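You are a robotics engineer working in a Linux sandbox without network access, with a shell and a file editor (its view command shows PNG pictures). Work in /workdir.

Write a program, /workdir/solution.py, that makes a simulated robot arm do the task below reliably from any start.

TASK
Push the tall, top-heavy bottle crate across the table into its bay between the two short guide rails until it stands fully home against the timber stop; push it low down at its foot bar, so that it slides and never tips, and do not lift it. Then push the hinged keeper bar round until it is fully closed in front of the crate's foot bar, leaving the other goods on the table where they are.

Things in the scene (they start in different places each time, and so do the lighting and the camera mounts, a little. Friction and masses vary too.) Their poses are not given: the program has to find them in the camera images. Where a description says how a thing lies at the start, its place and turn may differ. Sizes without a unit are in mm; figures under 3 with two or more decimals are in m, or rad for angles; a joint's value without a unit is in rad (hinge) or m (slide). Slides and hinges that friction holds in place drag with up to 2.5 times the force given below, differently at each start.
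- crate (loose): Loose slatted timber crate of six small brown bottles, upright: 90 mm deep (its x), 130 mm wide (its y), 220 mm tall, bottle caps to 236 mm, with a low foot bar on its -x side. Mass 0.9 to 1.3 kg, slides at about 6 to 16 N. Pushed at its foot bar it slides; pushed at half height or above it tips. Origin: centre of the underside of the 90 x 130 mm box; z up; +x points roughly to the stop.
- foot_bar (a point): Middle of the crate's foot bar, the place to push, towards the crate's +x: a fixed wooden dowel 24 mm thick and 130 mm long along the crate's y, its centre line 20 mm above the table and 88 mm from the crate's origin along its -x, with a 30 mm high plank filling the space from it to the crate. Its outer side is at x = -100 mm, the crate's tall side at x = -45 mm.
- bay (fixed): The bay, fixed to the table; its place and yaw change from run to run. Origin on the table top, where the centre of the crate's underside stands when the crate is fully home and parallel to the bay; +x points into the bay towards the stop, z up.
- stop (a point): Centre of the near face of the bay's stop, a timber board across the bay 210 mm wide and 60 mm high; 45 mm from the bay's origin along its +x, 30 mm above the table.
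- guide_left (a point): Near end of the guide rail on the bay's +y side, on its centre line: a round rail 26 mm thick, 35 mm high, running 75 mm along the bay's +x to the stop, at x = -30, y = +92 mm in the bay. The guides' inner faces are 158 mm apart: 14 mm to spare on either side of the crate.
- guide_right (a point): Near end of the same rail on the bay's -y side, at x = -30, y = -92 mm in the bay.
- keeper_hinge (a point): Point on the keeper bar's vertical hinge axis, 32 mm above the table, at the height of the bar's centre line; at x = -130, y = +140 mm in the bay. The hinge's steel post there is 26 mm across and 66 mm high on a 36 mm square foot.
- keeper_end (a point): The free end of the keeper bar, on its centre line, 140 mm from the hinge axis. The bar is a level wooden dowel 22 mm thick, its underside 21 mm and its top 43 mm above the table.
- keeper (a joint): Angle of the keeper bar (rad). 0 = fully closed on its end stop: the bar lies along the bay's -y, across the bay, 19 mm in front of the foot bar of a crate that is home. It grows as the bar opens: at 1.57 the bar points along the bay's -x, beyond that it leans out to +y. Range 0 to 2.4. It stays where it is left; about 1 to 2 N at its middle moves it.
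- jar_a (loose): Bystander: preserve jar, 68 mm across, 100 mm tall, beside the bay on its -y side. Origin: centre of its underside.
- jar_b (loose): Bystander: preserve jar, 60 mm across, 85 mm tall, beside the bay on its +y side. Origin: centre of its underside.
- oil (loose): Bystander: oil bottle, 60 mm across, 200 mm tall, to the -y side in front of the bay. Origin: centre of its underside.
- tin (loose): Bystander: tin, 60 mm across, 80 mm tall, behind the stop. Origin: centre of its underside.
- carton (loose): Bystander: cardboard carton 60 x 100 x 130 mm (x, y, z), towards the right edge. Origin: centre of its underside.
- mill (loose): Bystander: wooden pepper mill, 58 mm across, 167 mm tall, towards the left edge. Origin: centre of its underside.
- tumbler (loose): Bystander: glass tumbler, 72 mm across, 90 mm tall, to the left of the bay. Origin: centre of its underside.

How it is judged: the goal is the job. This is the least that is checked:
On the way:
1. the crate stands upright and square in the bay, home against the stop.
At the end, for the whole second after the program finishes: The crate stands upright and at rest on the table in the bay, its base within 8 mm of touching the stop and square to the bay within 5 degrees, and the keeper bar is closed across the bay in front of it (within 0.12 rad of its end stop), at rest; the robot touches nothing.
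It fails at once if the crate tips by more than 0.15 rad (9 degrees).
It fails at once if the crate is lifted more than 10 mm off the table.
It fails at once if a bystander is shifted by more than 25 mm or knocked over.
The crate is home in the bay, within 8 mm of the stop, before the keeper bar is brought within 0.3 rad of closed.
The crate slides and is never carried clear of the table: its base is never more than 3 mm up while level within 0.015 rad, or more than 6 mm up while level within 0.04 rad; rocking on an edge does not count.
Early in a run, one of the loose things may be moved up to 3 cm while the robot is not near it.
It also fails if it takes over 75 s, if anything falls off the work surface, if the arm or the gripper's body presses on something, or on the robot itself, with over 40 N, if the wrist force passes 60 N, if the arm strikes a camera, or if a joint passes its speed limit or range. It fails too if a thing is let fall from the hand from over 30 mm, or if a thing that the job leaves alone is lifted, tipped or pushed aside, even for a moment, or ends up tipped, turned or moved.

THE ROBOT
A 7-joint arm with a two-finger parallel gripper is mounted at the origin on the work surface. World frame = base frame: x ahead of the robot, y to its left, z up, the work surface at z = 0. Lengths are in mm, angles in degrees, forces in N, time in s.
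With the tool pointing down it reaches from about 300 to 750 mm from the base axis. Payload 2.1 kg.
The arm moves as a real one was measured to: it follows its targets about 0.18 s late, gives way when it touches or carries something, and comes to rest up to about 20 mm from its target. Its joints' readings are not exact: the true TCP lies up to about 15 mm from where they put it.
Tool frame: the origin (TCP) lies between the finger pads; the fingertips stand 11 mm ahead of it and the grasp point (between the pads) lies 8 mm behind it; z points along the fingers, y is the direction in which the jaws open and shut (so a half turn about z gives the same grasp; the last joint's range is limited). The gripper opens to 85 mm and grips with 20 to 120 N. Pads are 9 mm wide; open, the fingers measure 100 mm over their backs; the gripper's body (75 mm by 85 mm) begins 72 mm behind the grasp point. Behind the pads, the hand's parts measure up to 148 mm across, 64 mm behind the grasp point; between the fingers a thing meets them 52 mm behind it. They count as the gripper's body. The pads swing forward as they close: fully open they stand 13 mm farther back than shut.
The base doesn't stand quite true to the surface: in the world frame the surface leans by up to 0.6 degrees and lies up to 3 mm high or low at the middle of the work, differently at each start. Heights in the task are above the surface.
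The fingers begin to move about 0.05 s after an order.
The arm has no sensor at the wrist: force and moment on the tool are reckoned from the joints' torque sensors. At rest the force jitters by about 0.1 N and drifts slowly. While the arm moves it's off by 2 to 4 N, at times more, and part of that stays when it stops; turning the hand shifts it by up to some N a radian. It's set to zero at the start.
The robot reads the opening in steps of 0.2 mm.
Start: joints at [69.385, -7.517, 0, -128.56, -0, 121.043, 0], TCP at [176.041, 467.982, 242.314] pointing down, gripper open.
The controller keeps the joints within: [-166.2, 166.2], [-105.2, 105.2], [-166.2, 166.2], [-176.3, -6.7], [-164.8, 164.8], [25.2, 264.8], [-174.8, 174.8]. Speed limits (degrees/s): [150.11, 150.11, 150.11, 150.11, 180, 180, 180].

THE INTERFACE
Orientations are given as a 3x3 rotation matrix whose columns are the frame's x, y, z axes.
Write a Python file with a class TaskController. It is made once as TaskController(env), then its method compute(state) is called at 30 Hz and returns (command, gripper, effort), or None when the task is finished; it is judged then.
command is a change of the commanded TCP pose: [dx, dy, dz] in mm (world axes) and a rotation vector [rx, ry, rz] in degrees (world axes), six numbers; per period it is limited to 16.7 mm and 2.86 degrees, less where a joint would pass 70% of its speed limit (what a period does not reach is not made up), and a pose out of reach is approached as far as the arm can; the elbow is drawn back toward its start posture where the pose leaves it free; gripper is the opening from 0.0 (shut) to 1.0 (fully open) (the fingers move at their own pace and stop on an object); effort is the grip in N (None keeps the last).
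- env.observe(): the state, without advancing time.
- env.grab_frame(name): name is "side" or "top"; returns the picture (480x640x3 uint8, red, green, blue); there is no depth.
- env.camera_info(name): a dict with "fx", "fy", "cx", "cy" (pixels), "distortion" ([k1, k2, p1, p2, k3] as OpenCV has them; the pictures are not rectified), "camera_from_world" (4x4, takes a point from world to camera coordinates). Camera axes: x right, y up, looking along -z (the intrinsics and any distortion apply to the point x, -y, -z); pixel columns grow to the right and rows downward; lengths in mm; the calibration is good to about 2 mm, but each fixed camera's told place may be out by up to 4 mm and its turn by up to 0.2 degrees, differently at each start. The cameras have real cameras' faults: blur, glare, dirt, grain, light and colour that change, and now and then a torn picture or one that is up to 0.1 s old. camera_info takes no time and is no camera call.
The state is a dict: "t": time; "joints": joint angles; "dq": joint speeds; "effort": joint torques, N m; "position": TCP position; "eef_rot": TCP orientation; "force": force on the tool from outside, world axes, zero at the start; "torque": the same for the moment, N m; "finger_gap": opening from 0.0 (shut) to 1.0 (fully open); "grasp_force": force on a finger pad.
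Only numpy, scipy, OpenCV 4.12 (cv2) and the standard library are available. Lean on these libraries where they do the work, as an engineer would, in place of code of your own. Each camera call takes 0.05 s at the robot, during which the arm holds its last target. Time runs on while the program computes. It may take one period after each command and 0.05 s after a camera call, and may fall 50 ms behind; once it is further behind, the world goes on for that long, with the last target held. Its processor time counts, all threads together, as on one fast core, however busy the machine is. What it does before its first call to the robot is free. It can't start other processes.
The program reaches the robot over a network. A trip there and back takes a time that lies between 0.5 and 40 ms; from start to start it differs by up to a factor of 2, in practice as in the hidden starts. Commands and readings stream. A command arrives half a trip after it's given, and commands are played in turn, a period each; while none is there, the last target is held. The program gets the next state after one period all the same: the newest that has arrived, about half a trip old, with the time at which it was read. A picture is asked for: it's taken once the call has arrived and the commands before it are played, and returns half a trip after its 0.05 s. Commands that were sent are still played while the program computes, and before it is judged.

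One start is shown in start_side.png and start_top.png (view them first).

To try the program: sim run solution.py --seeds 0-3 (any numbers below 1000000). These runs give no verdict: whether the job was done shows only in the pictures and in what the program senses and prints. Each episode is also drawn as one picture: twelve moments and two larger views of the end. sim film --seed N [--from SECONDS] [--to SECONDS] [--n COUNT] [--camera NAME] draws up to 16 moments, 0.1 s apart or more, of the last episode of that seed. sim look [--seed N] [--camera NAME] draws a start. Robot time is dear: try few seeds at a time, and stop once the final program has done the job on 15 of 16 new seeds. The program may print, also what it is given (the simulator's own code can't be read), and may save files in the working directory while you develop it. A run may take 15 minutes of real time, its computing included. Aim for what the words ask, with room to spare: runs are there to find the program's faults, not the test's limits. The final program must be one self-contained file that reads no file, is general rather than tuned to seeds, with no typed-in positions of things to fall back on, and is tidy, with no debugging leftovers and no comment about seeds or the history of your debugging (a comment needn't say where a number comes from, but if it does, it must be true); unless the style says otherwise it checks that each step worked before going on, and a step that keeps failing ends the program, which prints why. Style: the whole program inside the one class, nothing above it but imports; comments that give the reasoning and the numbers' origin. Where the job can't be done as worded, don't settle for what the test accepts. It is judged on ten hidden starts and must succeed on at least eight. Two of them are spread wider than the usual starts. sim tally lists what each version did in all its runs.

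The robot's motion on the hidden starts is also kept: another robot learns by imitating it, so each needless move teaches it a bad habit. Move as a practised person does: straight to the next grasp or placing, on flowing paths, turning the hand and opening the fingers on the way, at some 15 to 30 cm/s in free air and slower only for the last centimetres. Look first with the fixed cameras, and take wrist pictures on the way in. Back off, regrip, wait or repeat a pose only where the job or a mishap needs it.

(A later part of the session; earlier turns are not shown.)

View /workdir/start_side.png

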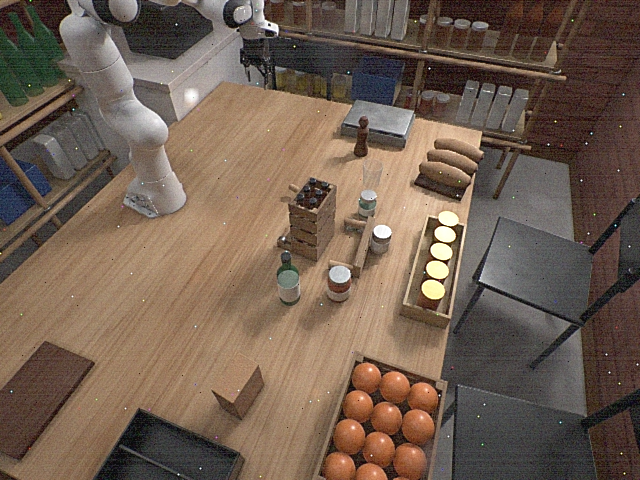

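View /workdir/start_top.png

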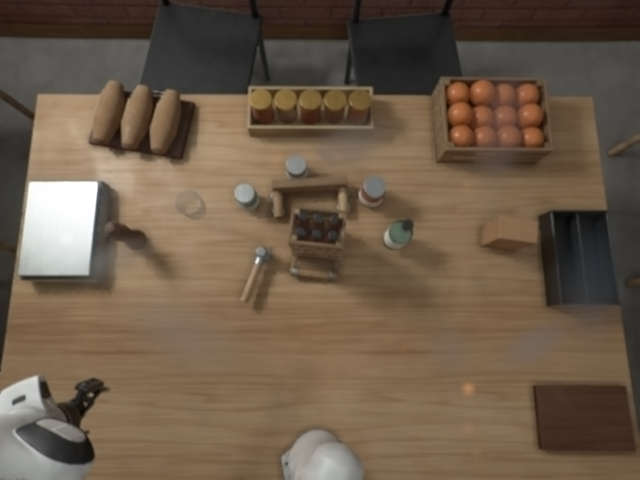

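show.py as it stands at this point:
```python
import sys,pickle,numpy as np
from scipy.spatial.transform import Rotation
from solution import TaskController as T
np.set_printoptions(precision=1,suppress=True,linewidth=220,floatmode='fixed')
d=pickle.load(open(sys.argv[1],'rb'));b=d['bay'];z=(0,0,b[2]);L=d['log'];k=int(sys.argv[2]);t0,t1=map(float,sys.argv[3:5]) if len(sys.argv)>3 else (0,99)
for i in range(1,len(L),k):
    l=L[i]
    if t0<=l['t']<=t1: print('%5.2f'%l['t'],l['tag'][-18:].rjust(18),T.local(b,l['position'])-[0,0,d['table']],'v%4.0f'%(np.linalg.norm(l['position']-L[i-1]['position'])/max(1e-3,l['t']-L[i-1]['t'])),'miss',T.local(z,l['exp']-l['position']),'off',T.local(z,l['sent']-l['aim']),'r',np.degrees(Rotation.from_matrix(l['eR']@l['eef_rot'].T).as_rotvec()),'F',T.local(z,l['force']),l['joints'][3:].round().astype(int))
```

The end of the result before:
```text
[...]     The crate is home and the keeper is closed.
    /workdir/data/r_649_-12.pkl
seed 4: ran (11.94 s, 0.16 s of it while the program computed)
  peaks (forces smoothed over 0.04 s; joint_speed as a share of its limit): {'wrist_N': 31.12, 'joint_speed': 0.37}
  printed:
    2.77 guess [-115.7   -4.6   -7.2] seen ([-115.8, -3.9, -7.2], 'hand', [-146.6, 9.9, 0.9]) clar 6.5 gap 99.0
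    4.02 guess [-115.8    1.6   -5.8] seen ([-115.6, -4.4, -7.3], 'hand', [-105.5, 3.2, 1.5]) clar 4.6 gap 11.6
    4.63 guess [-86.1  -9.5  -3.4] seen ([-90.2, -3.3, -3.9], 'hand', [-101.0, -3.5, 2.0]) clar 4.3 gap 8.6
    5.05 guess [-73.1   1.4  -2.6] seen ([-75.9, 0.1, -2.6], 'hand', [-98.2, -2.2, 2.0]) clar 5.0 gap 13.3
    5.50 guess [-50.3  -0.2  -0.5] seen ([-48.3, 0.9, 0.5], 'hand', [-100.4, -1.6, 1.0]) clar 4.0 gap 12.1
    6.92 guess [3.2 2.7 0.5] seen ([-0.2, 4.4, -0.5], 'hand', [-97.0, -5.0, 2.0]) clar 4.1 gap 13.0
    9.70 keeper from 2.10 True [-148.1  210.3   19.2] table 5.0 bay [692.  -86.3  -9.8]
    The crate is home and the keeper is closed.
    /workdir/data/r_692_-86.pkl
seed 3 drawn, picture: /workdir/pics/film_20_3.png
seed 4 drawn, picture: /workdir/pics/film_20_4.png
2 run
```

```bash
cd /workdir; python3 show.py data/r_649_-12.pkl 3 0 11.5;  python3 show.py data/r_692_-86.pkl 3 6.5 10; sim film --seed 4 --from 7.5 --to 10.5 --n 8 --camera side
```

View /workdir/pics/film_20_3.png

```text
 0.33 ach_foot_bar/glide [-453.7  497.7  242.4] v   0 miss [-0.0  0.0  0.0] off [-0.0  0.0  0.0] r [0.0 0.0 0.0] F [-0.1  0.0  0.1] [-129    0  121    0]
 0.43 ach_foot_bar/glide [-453.7  497.7  242.4] v   0 miss [ 0.4 -1.2 -0.1] off [ 0.4 -1.1 -0.1] r [ 0.0 -0.0 -0.1] F [-0.1  0.0  0.1] [-129    0  121    0]
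 0.53 ach_foot_bar/glide [-453.7  497.6  242.3] v   4 miss [ 1.8 -4.8 -0.3] off [ 1.8 -5.0 -0.4] r [ 0.0 -0.0 -0.6] F [-0.3 -0.0  0.4] [-129    0  121    0]
 0.63 ach_foot_bar/glide [-452.3  495.3  240.8] v  51 miss [  3.5 -10.9   0.5] off [  4.3 -12.1   0.3] r [ 0.3 -0.2 -1.3] F [-1.2  0.3 -0.2] [-129    0  121    0]
 0.73 ach_foot_bar/glide [-447.3  485.8  237.2] v 148 miss [  3.7 -15.2   2.9] off [  6.1 -16.2   2.7] r [ 0.7 -0.6 -1.9] F [-0.4  0.1 -3.4] [-130    0  121    0]
 0.83 ach_foot_bar/glide [-437.1  466.7  233.8] v 257 miss [  0.6 -15.0   4.5] off [  4.8 -20.2   5.5] r [ 1.1 -1.0 -2.0] F [-1.7  1.1 -1.9] [-132    0  121    0]
 0.93 ach_foot_bar/glide [-422.5  439.1  232.8] v 334 miss [-5.8 -9.4  3.3] off [ -1.2 -23.6   6.3] r [ 1.3 -1.2 -1.7] F [ 0.1  0.2 -3.7] [-135   -1  122    1]
 1.03 ach_foot_bar/glide [-408.7  407.3  234.2] v 347 miss [-10.6  -1.4  -0.6] off [ -7.8 -19.7   3.8] r [ 1.2 -1.2 -1.1] F [ 0.9 -1.2 -3.3] [-139   -1  122    1]
 1.13 ach_foot_bar/glide [-400.5  375.5  235.7] v 316 miss [-9.5  5.6 -4.8] off [-11.3 -13.4  -0.5] r [ 0.9 -1.1 -0.6] F [ 2.7 -0.5 -1.9] [-143   -2  122    3]
 1.23 ach_foot_bar/glide [-397.5  348.0  234.5] v 259 miss [-2.9  7.7 -6.8] off [-8.9 -8.9 -4.4] r [ 0.3 -0.8 -0.2] F [ 0.2 -1.3 -0.3] [-147   -3  123    6]
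 1.33 ach_foot_bar/glide [-395.4  325.1  229.3] v 231 miss [ 4.6  4.9 -5.0] off [-2.7 -8.5 -5.5] r [-0.2 -0.4 -0.0] F [-0.7 -0.6 -0.4] [-152   -4  124    8]
 1.43 ach_foot_bar/glide [-389.1  303.1  221.3] v 254 miss [ 8.0  1.0 -0.6] off [  2.6 -10.3  -3.4] r [-0.5  0.1 -0.0] F [-0.9 -0.6 -1.5] [-155   -5  126   11]
 1.53 ach_foot_bar/glide [-376.9  278.6  213.0] v 303 miss [ 5.6 -0.4  3.5] off [  3.6 -11.3   0.5] r [-0.5  0.4 -0.0] F [-1.3 -1.5 -2.0] [-158   -6  127   13]
 1.63 ach_foot_bar/glide [-361.6  250.8  207.1] v 329 miss [-0.0  1.5  5.0] off [ 0.4 -9.7  3.4] r [-0.4  0.3  0.1] F [-0.8 -0.4 -2.7] [-159   -7  128   13]
 1.73 ach_foot_bar/glide [-347.6  222.2  204.1] v 311 miss [-4.2  4.2  3.0] off [-3.8 -6.5  3.5] r [-0.3  0.1  0.3] F [ 0.9 -3.0 -0.4] [-160   -8  129   14]
 1.83 ach_foot_bar/glide [-337.7  195.6  202.4] v 270 miss [-4.5  5.0 -0.9] off [-5.8 -4.0  1.0] r [-0.3 -0.1  0.5] F [ 0.2 -1.8 -2.1] [-161   -9  129   15]
 1.93 ach_foot_bar/glide [-331.0  172.0  199.5] v 241 miss [-1.5  3.0 -4.1] off [-4.8 -3.9 -2.5] r [-0.3 -0.1  0.6] F [-0.6 -1.6 -1.6] [-163  -10  129   17]
 2.03 ach_foot_bar/glide [-324.7  149.3  193.3] v 249 miss [ 1.7  0.1 -5.0] off [-2.2 -5.5 -5.1] r [-0.4  0.2  0.6] F [-0.0 -0.8 -2.4] [-164  -11  131   18]
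 2.13 ach_foot_bar/glide [-317.3  125.6  184.6] v 270 miss [ 3.8 -1.4 -4.3] off [ 0.5 -6.9 -6.4] r [-0.6  0.8  0.5] F [-1.3 -2.5 -2.2] [-166  -13  133   19]
 2.23 ach_foot_bar/glide [-308.9  100.5  175.2] v 286 miss [ 4.7 -0.9 -4.6] off [ 2.9 -7.1 -8.4] r [-1.0  1.3  0.6] F [-1.9  1.1 -0.9] [-167  -14  136   19]
 2.33 ach_foot_bar/glide [-299.4   75.6  165.1] v 283 miss [ 4.1  0.3 -6.1] off [  4.3  -6.3 -11.6] r [-1.3  1.8  1.1] F [-1.6 -1.2 -1.2] [-167  -16  140   19]
 2.43 ach_foot_bar/glide [-289.9   53.6  152.0] v 268 miss [ 2.6  1.0 -7.2] off [  4.5  -5.5 -15.2] r [-1.6  2.0  1.9] F [ 0.6 -2.6 -1.1] [-167  -17  144   19]
 2.53 ach_foot_bar/glide [-283.0   36.6  134.0] v 254 miss [ 1.8  1.8 -4.6] off [  4.7  -4.3 -15.7] r [-1.8  2.0  2.4] F [-0.7 -2.5 -0.4] [-167  -17  148   18]
 2.72 ach_foot_bar/glide [-277.4   18.6   95.7] v 209 miss [ 2.2  4.2 10.1] off [ 5.7 -1.3 -3.6] r [-0.8  0.9  2.3] F [-0.0 -2.6 -3.0] [-167  -17  156   18]
 2.82 ach_foot_bar/glide [-277.1   14.3   80.4] v 132 miss [ 4.2  5.0 13.5] off [8.5 1.1 0.4] r [ 0.2 -0.0  1.7] F [ 0.6 -4.0 -2.3] [-166  -17  158   18]
 2.92 ach_foot_bar/glide [-275.3   12.9   72.9] v  60 miss [4.2 4.6 7.8] off [10.4  2.8  2.6] r [ 0.9 -0.7  1.1] F [-0.2 -3.0 -1.2] [-165  -17  159   18]
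 3.02 ach_foot_bar/glide [-270.6   15.2   69.0] v  73 miss [ 0.9  1.3 -2.2] off [ 8.9  1.6 -3.9] r [ 0.9 -0.6  0.6] F [ 0.7 -3.1 -2.2] [-165  -16  160   17]
 3.12 ach_foot_bar/glide [-266.2   19.1   62.5] v  99 miss [-2.6 -3.0 -9.8] off [  5.8  -2.1 -12.4] r [ 0.4 -0.2  0.2] F [ 1.2 -3.2 -0.1] [-164  -14  162   16]
 3.22 ate/feel_for_table [-263.3   21.8   50.2] v 146 miss [-5.0 -6.0 -9.5] off [  2.5  -6.2 -16.0] r [-0.3  0.2 -0.0] F [ 0.7 -3.1  0.3] [-164   -9  166   13]
 3.32 ate/feel_for_table [-263.4   20.3   33.0] v 183 miss [-4.5 -4.7 -0.8] off [  0.8  -7.5 -11.7] r [-0.6  0.3 -0.1] F [-1.0 -3.3 -0.9] [-164   -2  170    7]
 3.42 ate/feel_for_table [-267.9   16.1   16.0] v 173 miss [ 0.2 -0.6  9.8] off [ 3.4 -5.5 -1.7] r [-0.0 -0.1 -0.4] F [-0.9 -3.2 -2.2] [-164    3  173    3]
 3.52 ate/feel_for_table [-273.2   12.2    5.2] v  96 miss [ 5.5  3.3 15.4] off [ 8.8 -1.9  2.5] r [ 0.8 -0.8 -0.6] F [ 0.5 -3.1 -2.5] [-164    4  174    3]
 3.62 ate/feel_for_table [-273.0   11.7    3.9] v  34 miss [ 5.5  3.8 12.2] off [11.2  0.0  6.5] r [ 1.0 -1.0 -1.3] F [-1.4 -2.0 -2.6] [-164    3  174    3]
 3.72 ate/feel_for_table [-267.0   12.0    6.5] v  72 miss [-0.5  3.5  5.6] off [7.7 1.2 6.6] r [ 1.1 -0.4 -1.4] F [-2.6 -2.5 -2.9] [-164    3  174    3]
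 3.82 ate/feel_for_table [-261.6   13.1    8.7] v  48 miss [-5.9  2.3 -0.5] off [2.1 1.5 2.9] r [ 1.1  0.0 -1.6] F [-0.7 -1.3 -1.4] [-163    3  174    3]
 3.92 ate/feel_for_table [-261.0   15.4    8.8] v  28 miss [-6.5  0.0 -4.2] off [-0.9  0.3 -1.0] r [ 0.8  0.1 -1.1] F [-0.8 -1.3 -2.3] [-163    3  174    3]
 4.02 ate/feel_for_table [-262.6   18.9    7.5] v  46 miss [-4.9 -3.5 -6.5] off [-2.0 -3.1 -4.9] r [0.1 0.0 0.0] F [ 1.3 -1.0 -1.8] [-163    7  174    2]
 4.12 ate/feel_for_table [-265.1   20.7    3.7] v  54 miss [-2.4 -5.2 -6.3] off [-1.6 -6.3 -7.4] r [-0.5  0.1  0.6] F [-0.6 -2.0  0.4] [-163   11  175   -1]
 4.22   push_crate/glide [-266.1   20.1    0.1] v  19 miss [-0.5 -0.3 -0.1] off [ -1.6  -8.0 -10.6] r [-0.8  0.5  1.1] F [-14.6  -1.9  40.2] [-164   15  177   -3]
 4.32   push_crate/glide [-266.0   19.8    0.7] v   0 miss [-0.2 -0.3 -0.0] off [-0.9 -5.5 -3.9] r [-1.1  0.9  1.2] F [-9.8  3.9 25.3] [-164   16  177   -5]
 4.42   push_crate/glide [-266.0   19.8    0.9] v   3 miss [ 1.7 -1.4  1.9] off [ 1.1 -5.6  0.8] r [-1.1  0.4  0.8] F [-8.0  3.7 10.9] [-164   16  177   -5]
 4.52   push_crate/glide [-265.8   19.3    1.3] v  27 miss [ 4.9 -2.5  4.3] off [ 5.0 -6.8  5.1] r [-0.5 -0.6 -0.3] F [-1.7 -1.2  0.1] [-164   13  177   -3]
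 4.62   push_crate/glide [-262.0   14.2    3.4] v  83 miss [5.8 1.0 4.6] off [ 7.9 -4.4  7.7] r [ 0.3 -1.2 -1.0] F [-0.6 -0.4 -1.5] [-164    8  178   -1]
 4.72 w_crate/push_crate [-254.7    8.4    7.6] v 109 miss [3.9 5.3 2.0] off [8.5 0.3 7.3] r [ 0.8 -1.1 -1.0] F [-2.1 -0.9 -1.8] [-164    5  178    1]
 4.82 w_crate/push_crate [-246.0    5.8   12.3] v  95 miss [ 0.5  5.8 -1.7] off [6.8 3.2 4.7] r [ 0.9 -0.6 -0.4] F [-1.8 -0.6 -0.4] [-163    4  179    2]
 4.92 w_crate/push_crate [-238.8    8.1   15.4] v  79 miss [-1.5  0.8 -4.3] off [5.0 0.8 1.4] r [ 0.7 -0.2  0.5] F [-1.3 -2.5 -1.8] [-163    5  179    2]
 5.10 w_crate/push_crate [-235.1   10.4   16.1] v  29 miss [ 2.5 -6.0 -4.7] off [ 8.1 -5.8 -0.7] r [-0.2 -0.0  0.8] F [-1.9 -1.6  0.1] [-162   10  180   -5]
 5.20 w_crate/push_crate [-233.8    6.6   16.2] v  40 miss [ 5.0 -5.1 -4.8] off [11.6 -7.3 -2.7] r [-0.3  0.1  1.2] F [-2.7  0.6 -1.1] [-162   12  180   -8]
 5.30 w_crate/push_crate [-230.7    1.5   15.9] v  74 miss [ 6.2 -3.1 -4.5] off [14.8 -7.5 -4.3] r [-0.3  0.0  0.9] F [-3.7  1.4  1.0] [-162   13  180  -11]
 5.40 w_crate/push_crate [-224.5   -5.2   15.7] v  98 miss [ 3.9  0.6 -4.4] off [15.1 -5.1 -6.0] r [-0.1  0.2  0.4] F [-4.0 -0.7  2.3] [-161   13  180  -15]
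 5.50 w_crate/push_crate [-216.9  -10.9   15.1] v  89 miss [ 0.6  3.2 -3.9] off [13.5 -2.4 -7.4] r [0.1 0.4 0.4] F [-3.3 -1.9  1.8] [-159   13  180  -17]
 5.68 w_crate/push_crate [-206.7  -15.9   11.4] v  52 miss [-2.5  3.5 -0.4] off [10.6 -0.7 -5.6] r [0.1 0.3 0.2] F [-2.7 -2.4  2.1] [-157   13  180  -21]
 5.78 w_crate/push_crate [-203.8  -17.0    9.2] v  31 miss [-0.9  3.2  1.7] off [11.1  0.4 -3.7] r [0.1 0.2 0.2] F [-2.1 -2.9  2.7] [-157   13  180  -22]
 5.88 w_crate/push_crate [-201.1  -17.0    8.7] v  33 miss [1.6 2.2 2.0] off [13.2  0.7 -2.7] r [0.1 0.1 0.5] F [-3.0 -3.1 -0.4] [-156   13  180  -23]
 5.98 w_crate/push_crate [-196.6  -16.3    9.1] v  53 miss [2.9 0.8 1.4] off [15.2  0.3 -2.5] r [0.1 0.2 0.6] F [-2.5 -2.8 -2.0] [-156   13  180  -23]
 6.17 w_crate/push_crate [-183.5  -14.3    9.3] v  73 miss [-1.3 -1.6  1.0] off [12.0 -2.0 -2.3] r [0.0 0.3 0.3] F [-2.3 -1.2  0.3] [-154   12  180  -23]
 6.27 w_crate/push_crate [-177.5  -14.0    9.3] v  54 miss [-1.9 -1.7  0.8] off [10.8 -2.7 -2.1] r [-0.0  0.3  0.2] F [-2.6 -1.7  0.2] [-153   12  179  -23]
 6.37 w_crate/push_crate [-173.0  -14.2    9.4] v  43 miss [-0.5 -0.8  0.6] off [11.4 -2.6 -2.0] r [-0.0  0.3 -0.0] F [-3.2 -1.6 -0.3] [-152   12  179  -24]
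 6.55 w_crate/push_crate [-164.0  -13.7    9.5] v  54 miss [-0.1  0.1  0.1] off [11.7 -2.0 -2.2] r [-0.1  0.2 -0.6] F [-3.4 -1.3  0.2] [-151   12  179  -24]
 6.65 w_crate/push_crate [-159.4  -13.5    9.4] v  43 miss [0.2 0.9 0.1] off [11.9 -1.2 -2.2] r [-0.1  0.2 -1.0] F [-3.5 -0.5  2.2] [-150   11  179  -24]
 6.75 w_crate/push_crate [-154.9  -13.4    9.5] v  47 miss [ 1.2  2.0 -0.2] off [13.0  0.3 -2.4] r [-0.0  0.2 -1.5] F [-3.7 -1.5  1.3] [-149   11  178  -24]
 6.85 w_crate/push_crate [-149.5  -12.2    9.6] v  60 miss [ 1.7  2.1 -0.4] off [13.9  1.2 -2.7] r [ 0.0  0.2 -1.6] F [-5.6 -2.5 -0.2] [-148   11  178  -23]
 7.03 w_crate/push_crate [-137.7   -7.1    9.8] v  75 miss [-1.7 -1.2 -0.7] off [11.2 -1.2 -3.2] r [-0.0  0.2 -1.0] F [-3.7 -4.1  0.3] [-147   10  178  -20]
 7.12 w_crate/push_crate [-132.1   -5.0    9.8] v  52 miss [-1.8 -2.7 -0.8] off [10.3 -3.2 -3.5] r [-0.1  0.3 -0.9] F [-4.0 -4.4  0.8] [-146   10  177  -19]
 7.22 w_crate/push_crate [-127.9   -4.6    9.8] v  39 miss [-0.1 -2.5 -0.8] off [11.2 -4.1 -3.9] r [-0.1  0.2 -0.8] F [-2.7 -1.9  0.9] [-145   10  177  -18]
 7.33 w_crate/push_crate [-123.6   -5.1    9.8] v  46 miss [ 1.5 -1.6 -0.8] off [12.7 -4.3 -4.2] r [-0.1  0.1 -0.7] F [-4.8 -1.8  0.6] [-144   10  176  -18]
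 7.42 w_crate/push_crate [-118.2   -5.7    9.9] v  59 miss [ 1.4 -0.6 -0.9] off [13.3 -3.9 -4.6] r [-0.1 -0.0 -0.5] F [-5.0 -1.5  0.2] [-143    9  176  -17]
 7.53 w_crate/push_crate [-111.9   -6.2   10.0] v  65 miss [-0.2  0.2 -1.0] off [12.3 -3.4 -5.1] r [-0.1 -0.0 -0.3] F [-4.1 -2.1  0.8] [-142    9  175  -16]
 7.62 w_crate/push_crate [-105.8   -6.3   10.0] v  57 miss [-2.1  0.5 -1.0] off [10.4 -3.0 -5.5] r [-0.1  0.0 -0.1] F [-3.6 -2.2  1.8] [-141    9  175  -16]
 7.72 w_crate/push_crate [-101.5   -6.1    9.9] v  32 miss [-2.5  0.4 -0.9] off [ 9.1 -2.9 -5.8] r [-0.1  0.1  0.1] F [-9.9 -1.9  9.9] [-140    8  174  -15]
 7.83 w_crate/push_crate [-101.6   -6.0    9.6] v   0 miss [ 1.4  0.4 -0.6] off [11.9 -2.8 -5.9] r [-0.1 -0.2  0.2] F [-8.2 -1.6  7.2] [-140    8  174  -15]
 7.92 w_crate/push_crate [-101.4   -5.8    9.7] v   3 miss [ 4.9  0.3 -0.7] off [15.8 -2.7 -6.2] r [-0.1 -0.3  0.2] F [-9.0 -1.9  6.9] [-140    8  174  -14]
 8.03 w_crate/push_crate [-101.2   -5.6    9.8] v   4 miss [ 8.1  0.1 -0.8] off [20.9 -2.8 -6.6] r [-0.1 -0.7  0.2] F [-11.7  -1.6   8.2] [-139    8  173  -14]
 8.21 sweep_keeper/glide [-100.9   -5.3    9.9] v   1 miss [-0.3 -0.2 -0.0] off [14.6 -1.4 -3.2] r [-0.2 -1.7  0.4] F [-17.6  -2.3   9.9] [-138    7  171  -13]
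 8.31 sweep_keeper/glide [-101.2   -5.2    9.8] v   3 miss [-1.6 -0.2  0.5] off [ 4.7 -0.8 -0.9] r [-0.3 -1.9  0.5] F [-14.3  -2.2   9.8] [-138    7  171  -13]
 8.41 sweep_keeper/glide [-101.7   -5.2    9.8] v   5 miss [-6.2  0.5  2.5] off [-3.9  0.0  2.0] r [-0.2 -1.6  0.8] F [-4.8 -2.4  3.5] [-139    7  172  -13]
 8.51 sweep_keeper/glide [-103.1   -4.3    9.7] v  35 miss [-13.6   2.4   7.5] off [-11.8   2.0   8.0] r [-0.0 -0.5  1.4] F [ 0.6 -2.7 -3.3] [-140    7  174  -13]
 8.61 sweep_keeper/glide [-113.1    0.7   10.3] v 152 miss [-14.7   4.2  15.8] off [-16.4   4.7  13.9] r [-0.1  0.2  1.8] F [ 2.5 -2.3 -4.5] [-142    7  176  -13]
 8.71 sweep_keeper/glide [-129.9   11.6   18.8] v 247 miss [-9.0  4.9 20.1] off [-19.9   7.3  18.0] r [-0.2  0.4  1.9] F [-0.5 -2.1 -3.6] [-146    7  176  -13]
 8.81 sweep_keeper/glide [-144.1   28.6   39.3] v 331 miss [-4.4  3.5 13.7] off [-19.2   7.9  22.0] r [-0.3  0.9  1.3] F [ 0.2 -3.3 -2.8] [-150    7  175  -13]
 8.91 sweep_keeper/glide [-157.1   50.9   65.2] v 377 miss [0.9 0.8 0.8] off [-15.8   6.7  17.7] r [-0.2  1.1  0.0] F [-1.6 -2.7 -1.6] [-152    7  172  -13]
 9.01 sweep_keeper/glide [-167.3   77.1   90.2] v 371 miss [  5.6  -2.7 -14.0] off [-10.9   3.7   7.1] r [-0.2  1.2 -0.9] F [ 0.6 -3.2 -0.8] [-154    7  168  -12]
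 9.11 sweep_keeper/glide [-173.5  104.2  107.5] v 301 miss [  8.6  -5.1 -24.3] off [-5.8  0.2  3.1] r [-0.2  1.4 -1.4] F [ 0.0 -2.4 -0.1] [-155    6  165  -10]
 9.21 sweep_keeper/glide [-177.4  128.7  111.1] v 237 miss [ 10.9  -3.7 -24.2] off [-1.0 -0.5 -0.9] r [ 0.1  1.7 -1.5] F [-1.3 -2.3 -0.5] [-155    4  165   -7]
 9.31 sweep_keeper/glide [-181.6  150.0  106.0] v 219 miss [ 14.5  -0.4 -19.7] off [ 3.1  1.4 -4.9] r [ 0.5  1.3 -1.4] F [-0.8 -1.1 -1.3] [-154    2  165   -4]
 9.41 sweep_keeper/glide [-181.8  170.2   97.9] v 218 miss [ 14.6   0.4 -16.5] off [ 7.1  2.1 -8.9] r [ 0.8  0.7 -1.2] F [ 0.1 -2.9 -2.0] [-153   -1  165    0]
 9.51 sweep_keeper/glide [-178.9  188.6   86.8] v 221 miss [ 11.7  -1.7 -14.6] off [ 11.0   0.3 -12.9] r [ 0.9  0.0 -0.9] F [ 1.3 -2.2 -0.2] [-151   -4  165    3]
 9.61 sweep_keeper/glide [-174.0  204.4   71.7] v 224 miss [  7.0  -6.0 -12.1] off [ 12.4  -4.5 -16.9] r [ 0.7 -0.3 -0.8] F [-0.1 -1.3 -0.4] [-149   -7  167    6]
 9.71 sweep_keeper/glide [-169.1  213.3   51.9] v 224 miss [ 2.2 -7.8 -4.4] off [ 10.5  -8.8 -16.0] r [ 0.3 -0.6 -0.7] F [-0.5 -1.3  0.8] [-147   -9  169    7]
 9.81 sweep_keeper/glide [-165.8  213.4   30.3] v 216 miss [-3.3 -5.4  9.3] off [ 6.1 -9.7 -4.5] r [-0.1 -1.0 -0.4] F [ 1.0 -0.1 -2.4] [-146  -10  171    7]
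 9.91 eeper/sweep_keeper [-165.5  208.7   15.2] v  92 miss [0.0 0.0 0.0] off [-16.2 -14.2   9.3] r [-0.6 -1.2  0.1] F [-39.3  -0.1  64.2] [-145  -11  174    7]
10.01 eeper/sweep_keeper [-170.1  206.2   18.2] v  81 miss [ 5.1  2.4 -3.0] off [-2.0 -3.9  0.9] r [-0.5 -1.0 -0.0] F [ 1.4 -0.2 -0.2] [-147  -11  174    7]
10.11 eeper/sweep_keeper [-173.6  202.1   19.4] v  25 miss [10.4  6.6 -4.2] off [ 9.2  4.7 -3.8] r [-0.4 -0.8  0.1] F [-0.3  1.8 -3.2] [-148  -11  174    8]
10.21 eeper/sweep_keeper [-172.0  203.6   18.8] v  40 miss [10.3  5.0 -3.6] off [14.9  7.4 -5.8] r [-0.2 -0.5  0.3] F [-1.2 -2.1 -2.1] [-147  -11  175    8]
10.31 eeper/sweep_keeper [-165.5  208.6   18.1] v  97 miss [ 4.6  0.1 -2.9] off [14.4  5.4 -7.0] r [-0.1 -0.1  0.4] F [-1.5 -2.4 -2.2] [-146  -11  175    9]
10.41 eeper/sweep_keeper [-158.1  214.1   16.1] v  85 miss [-1.2 -5.4 -0.9] off [10.8  0.2 -6.4] r [-0.1  0.1  0.3] F [-21.2 -10.2  28.5] [-145  -11  175   10]
10.51 eeper/sweep_keeper [-156.8  214.1   16.8] v  33 miss [-0.1 -5.5 -1.6] off [11.7 -1.8 -7.5] r [0.1 0.1 0.2] F [-2.8 -0.8 -1.1] [-144  -11  174   10]
10.61 eeper/sweep_keeper [-155.2  213.9   16.2] v   8 miss [ 1.1 -5.2 -1.0] off [12.7 -3.6 -7.6] r [0.1 0.1 0.3] F [-12.3  -1.7  10.3] [-144  -11  174   10]
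10.71 close_keeper/glide [-155.2  213.8   16.2] v   0 miss [-0.0  0.0 -0.0] off [13.1 -5.2 -4.9] r [0.1 0.1 0.3] F [-12.1  -0.8  10.4] [-144  -11  174   10]
10.81 close_keeper/glide [-155.1  213.7   16.2] v   0 miss [-0.9  0.1 -0.0] off [ 4.7 -2.1 -2.1] r [0.1 0.1 0.3] F [-13.4   0.4  10.4] [-144  -11  174   10]
10.91 close_keeper/glide [-155.4  213.9   16.2] v   6 miss [-4.4 -0.1  0.8] off [-2.1 -1.0 -0.2] r [0.2 0.1 0.3] F [-7.0 -1.8  6.9] [-144  -11  174   10]
11.01 close_keeper/glide [-156.0  214.1   16.4] v   9 miss [-11.0  -0.3   4.4] off [-10.7  -0.7   4.0] r [0.2 0.2 0.2] F [ 1.3 -1.2 -1.0] [-144  -11  174   10]
11.11 close_keeper/glide [-162.3  214.9   16.8] v 102 miss [-13.6  -1.1  13.1] off [-15.4  -1.5  11.7] r [ 0.2  0.1 -0.1] F [ 2.0 -1.5 -3.0] [-145  -11  175   10]
11.21 close_keeper/glide [-175.9  217.1   23.3] v 178 miss [-8.2 -3.3 19.1] off [-18.1  -3.8  15.8] r [-0.1 -0.1  0.1] F [ 0.7 -2.7 -3.8] [-148  -10  175   10]
11.31 close_keeper/glide [-189.3  219.9   40.9] v 243 miss [-1.1 -6.2 13.5] off [-14.6  -7.9  19.8] r [-0.5 -0.2  0.7] F [ 0.3 -2.4 -4.6] [-150   -7  173    9]
11.41 lose_keeper/settle [-199.1  219.7   64.2] v 250 miss [ 4.6 -5.9 -0.7] off [ -9.5 -10.2  14.1] r [-0.5  0.0  0.8] F [-1.4 -1.3 -2.4] [-152   -4  170    7]
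 6.55 w_crate/push_crate [-97.9  -0.1   8.2] v   1 miss [ 0.3 -0.9  0.8] off [12.2 -3.1 -7.4] r [-0.0 -0.1 -1.0] F [-6.5  2.9  7.7] [-130    4  169   -2]
 6.65 w_crate/push_crate [-97.7   0.0   8.2] v   3 miss [ 3.7 -1.0  0.8] off [15.6 -3.6 -7.2] r [-0.1 -0.3 -0.8] F [-7.3  3.1  7.6] [-130    4  168   -1]
 6.75 w_crate/push_crate [-97.3   0.4   8.3] v   6 miss [ 6.8 -1.3  0.7] off [20.1 -4.3 -6.9] r [-0.2 -0.7 -0.6] F [-9.0  3.8  8.9] [-129    4  168   -1]
 6.85 w_crate/push_crate [-97.2   0.4   8.4] v   1 miss [ 9.8 -1.4  0.6] off [25.8 -4.9 -6.7] r [-0.3 -1.3 -0.5] F [-12.4   2.6  10.4] [-129    4  167   -1]
 7.03 sweep_keeper/glide [-97.1   0.2   8.5] v   1 miss [-0.0  0.2 -0.0] off [23.7 -3.4 -3.5] r [-0.5 -2.4 -0.4] F [-18.2   2.2  12.8] [-128    3  165   -1]
 7.13 sweep_keeper/glide [-97.3   0.1   8.4] v   4 miss [-0.7  0.2  0.2] off [ 9.3 -1.2 -1.2] r [-0.5 -2.7 -0.3] F [-16.7   2.2  12.5] [-128    3  164   -1]
 7.23 sweep_keeper/glide [-97.7   0.1   8.3] v   4 miss [-4.2  0.5  1.8] off [0.1 0.0 1.2] r [-0.4 -2.4  0.0] F [-8.0  3.3  9.4] [-128    3  165    0]
 7.33 sweep_keeper/glide [-98.1   0.6   8.5] v   9 miss [-11.6   1.9   5.5] off [-10.2   2.0   5.8] r [ 0.0 -0.8  0.6] F [3.0 3.8 0.9] [-129    3  168    0]
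 7.43 sweep_keeper/glide [-103.9    2.9    8.8] v 102 miss [-16.7   4.9  13.1] off [-16.1   6.7  12.7] r [0.4 0.9 1.1] F [ 3.1  3.4 -2.0] [-132    2  171    0]
 7.53 sweep_keeper/glide [-119.8   10.8   14.1] v 227 miss [-12.3   6.8  20.2] off [-21.2  10.3  16.8] r [0.7 1.4 1.2] F [ 2.0  2.9 -4.0] [-136    1  173    1]
 7.63 sweep_keeper/glide [-136.4   28.3   31.9] v 342 miss [-5.9  3.1 17.0] off [-20.7   9.5  20.8] r [0.7 1.9 1.1] F [ 0.9  1.9 -3.5] [-139    0  172    2]
 7.73 sweep_keeper/glide [-151.9   52.9   58.0] v 406 miss [ 1.1 -3.5  4.7] off [-16.4   4.4  20.3] r [0.4 2.0 0.9] F [ 1.0  4.2 -1.9] [-142   -1  170    3]
 7.83 sweep_keeper/glide [-164.9   78.9   84.9] v 381 miss [  7.8  -7.7 -10.9] off [-9.5 -1.2  7.9] r [0.0 1.9 0.4] F [ 1.6  5.2 -0.1] [-143   -1  166    3]
 7.93 sweep_keeper/glide [-173.2  101.4  105.6] v 279 miss [ 11.8  -5.9 -23.6] off [-3.0 -2.8  3.9] r [-0.2  1.7  0.2] F [0.2 6.0 2.3] [-144   -1  162    3]
 8.03 sweep_keeper/glide [-178.1  120.9  111.9] v 196 miss [ 14.3   0.6 -25.7] off [ 0.5  0.4 -0.1] r [-0.3  1.7  0.4] F [ 0.7  4.5 -0.5] [-143   -1  161    3]
 8.13 sweep_keeper/glide [-179.9  141.3  108.6] v 222 miss [ 14.7   5.0 -22.4] off [ 3.9  4.6 -4.1] r [-0.3  1.3  0.5] F [ 0.8  3.1 -1.0] [-142   -1  161    3]
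 8.23 sweep_keeper/glide [-178.3  165.1  100.6] v 265 miss [ 12.4   2.4 -18.9] off [ 8.0  4.4 -8.1] r [-0.4  0.9  0.2] F [1.4 4.3 0.7] [-140   -1  161    3]
 8.33 sweep_keeper/glide [-175.8  188.4   87.8] v 263 miss [  9.5  -4.2 -15.2] off [ 11.8  -0.8 -12.1] r [-0.4  0.2 -0.3] F [-0.4  5.1  0.6] [-137   -2  161    3]
 8.43 sweep_keeper/glide [-173.6  204.8   70.0] v 235 miss [  7.1  -8.9 -10.1] off [ 13.3  -7.1 -16.1] r [-0.2 -0.8 -0.4] F [0.3 5.8 0.6] [-135   -2  161    3]
 8.53 sweep_keeper/glide [-169.7  211.6   48.9] v 227 miss [ 3.1 -8.6 -1.1] off [ 12.2 -10.5 -11.7] r [-0.1 -1.3 -0.1] F [ 1.4  4.3 -0.8] [-133   -2  162    3]
 8.63 sweep_keeper/glide [-166.5  210.9   27.3] v 209 miss [-2.3 -5.4 12.5] off [  8.3 -10.8  -1.1] r [-0.1 -1.6  0.2] F [ 1.8  2.1 -0.5] [-132   -3  164    3]
 8.73 eeper/sweep_keeper [-165.5  206.7   13.6] v  87 miss [0.0 0.0 0.0] off [-14.0 -16.5  12.7] r [-0.1 -1.5  0.3] F [-26.0   5.0  44.4] [-132   -3  166    2]
 8.83 eeper/sweep_keeper [-168.4  204.8   17.6] v  67 miss [ 3.5  2.0 -4.0] off [-2.6 -5.3  1.6] r [-0.1 -1.2  0.2] F [ 3.1  3.9 -3.8] [-133   -3  166    2]
 8.93 eeper/sweep_keeper [-170.4  202.4   20.4] v  19 miss [ 7.3  4.3 -6.7] off [ 6.0  1.9 -5.9] r [-0.2 -0.5  0.1] F [ 1.0  3.1 -0.1] [-134   -3  167    2]
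 9.03 eeper/sweep_keeper [-169.2  203.2   19.5] v  26 miss [ 8.7  3.5 -5.9] off [11.7  4.6 -9.1] r [-0.0 -0.2 -0.2] F [0.4 2.1 0.1] [-134   -3  168    2]
 9.13 eeper/sweep_keeper [-165.9  205.3   16.0] v  69 miss [ 8.3  1.4 -2.3] off [15.5  4.8 -8.7] r [ 0.1 -0.2 -0.4] F [-0.2  3.3  1.1] [-133   -3  168    2]
 9.23 eeper/sweep_keeper [-162.9  206.7   14.8] v  34 miss [ 8.4 -0.0 -1.1] off [19.0  4.1 -8.4] r [ 0.3 -0.4 -0.5] F [-1.6  3.4  2.0] [-132   -3  167    2]
 9.33 eeper/sweep_keeper [-153.7  209.5   15.8] v 107 miss [ 2.6 -2.8 -2.1] off [ 16.9   1.5 -10.0] r [ 0.2  0.1 -0.4] F [-1.0  3.0  0.6] [-131   -3  167    2]
 9.43 eeper/sweep_keeper [-146.8  210.5   14.0] v   9 miss [-0.9 -3.8 -0.3] off [14.1 -0.6 -9.1] r [ 0.2  0.1 -0.2] F [-14.4   0.4  18.6] [-129   -3  167    2]
 9.53 eeper/sweep_keeper [-142.6  210.7   14.9] v  56 miss [-1.7 -4.0 -1.2] off [ 13.2  -2.4 -10.3] r [ 0.3  0.3 -0.1] F [-0.2  3.8  1.6] [-129   -3  166    2]
 9.63 eeper/sweep_keeper [-141.2  210.4   14.4] v  13 miss [ 0.4 -3.7 -0.7] off [ 14.4  -3.6 -10.2] r [ 0.3  0.2 -0.0] F [-1.8  3.3  3.9] [-128   -3  166    2]
 9.73 close_keeper/glide [-140.7  210.3   14.2] v   2 miss [-0.0  0.1 -0.0] off [13.5 -4.2 -6.0] r [ 0.3  0.2 -0.0] F [-10.2   2.9  13.3] [-128   -3  166    2]
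 9.83 close_keeper/glide [-140.7  210.2   14.3] v   1 miss [-0.9  0.1 -0.1] off [ 4.9 -1.7 -2.6] r [ 0.3  0.1 -0.0] F [-7.7  3.7  9.4] [-128   -3  166    2]
 9.93 close_keeper/glide [-140.9  210.4   14.2] v   5 miss [-4.4 -0.1  0.8] off [-2.1 -0.8 -0.4] r [ 0.3  0.1 -0.0] F [-5.3  1.7  9.8] [-128   -3  166    2]
picture: /workdir/pics/part_0_4.png
```

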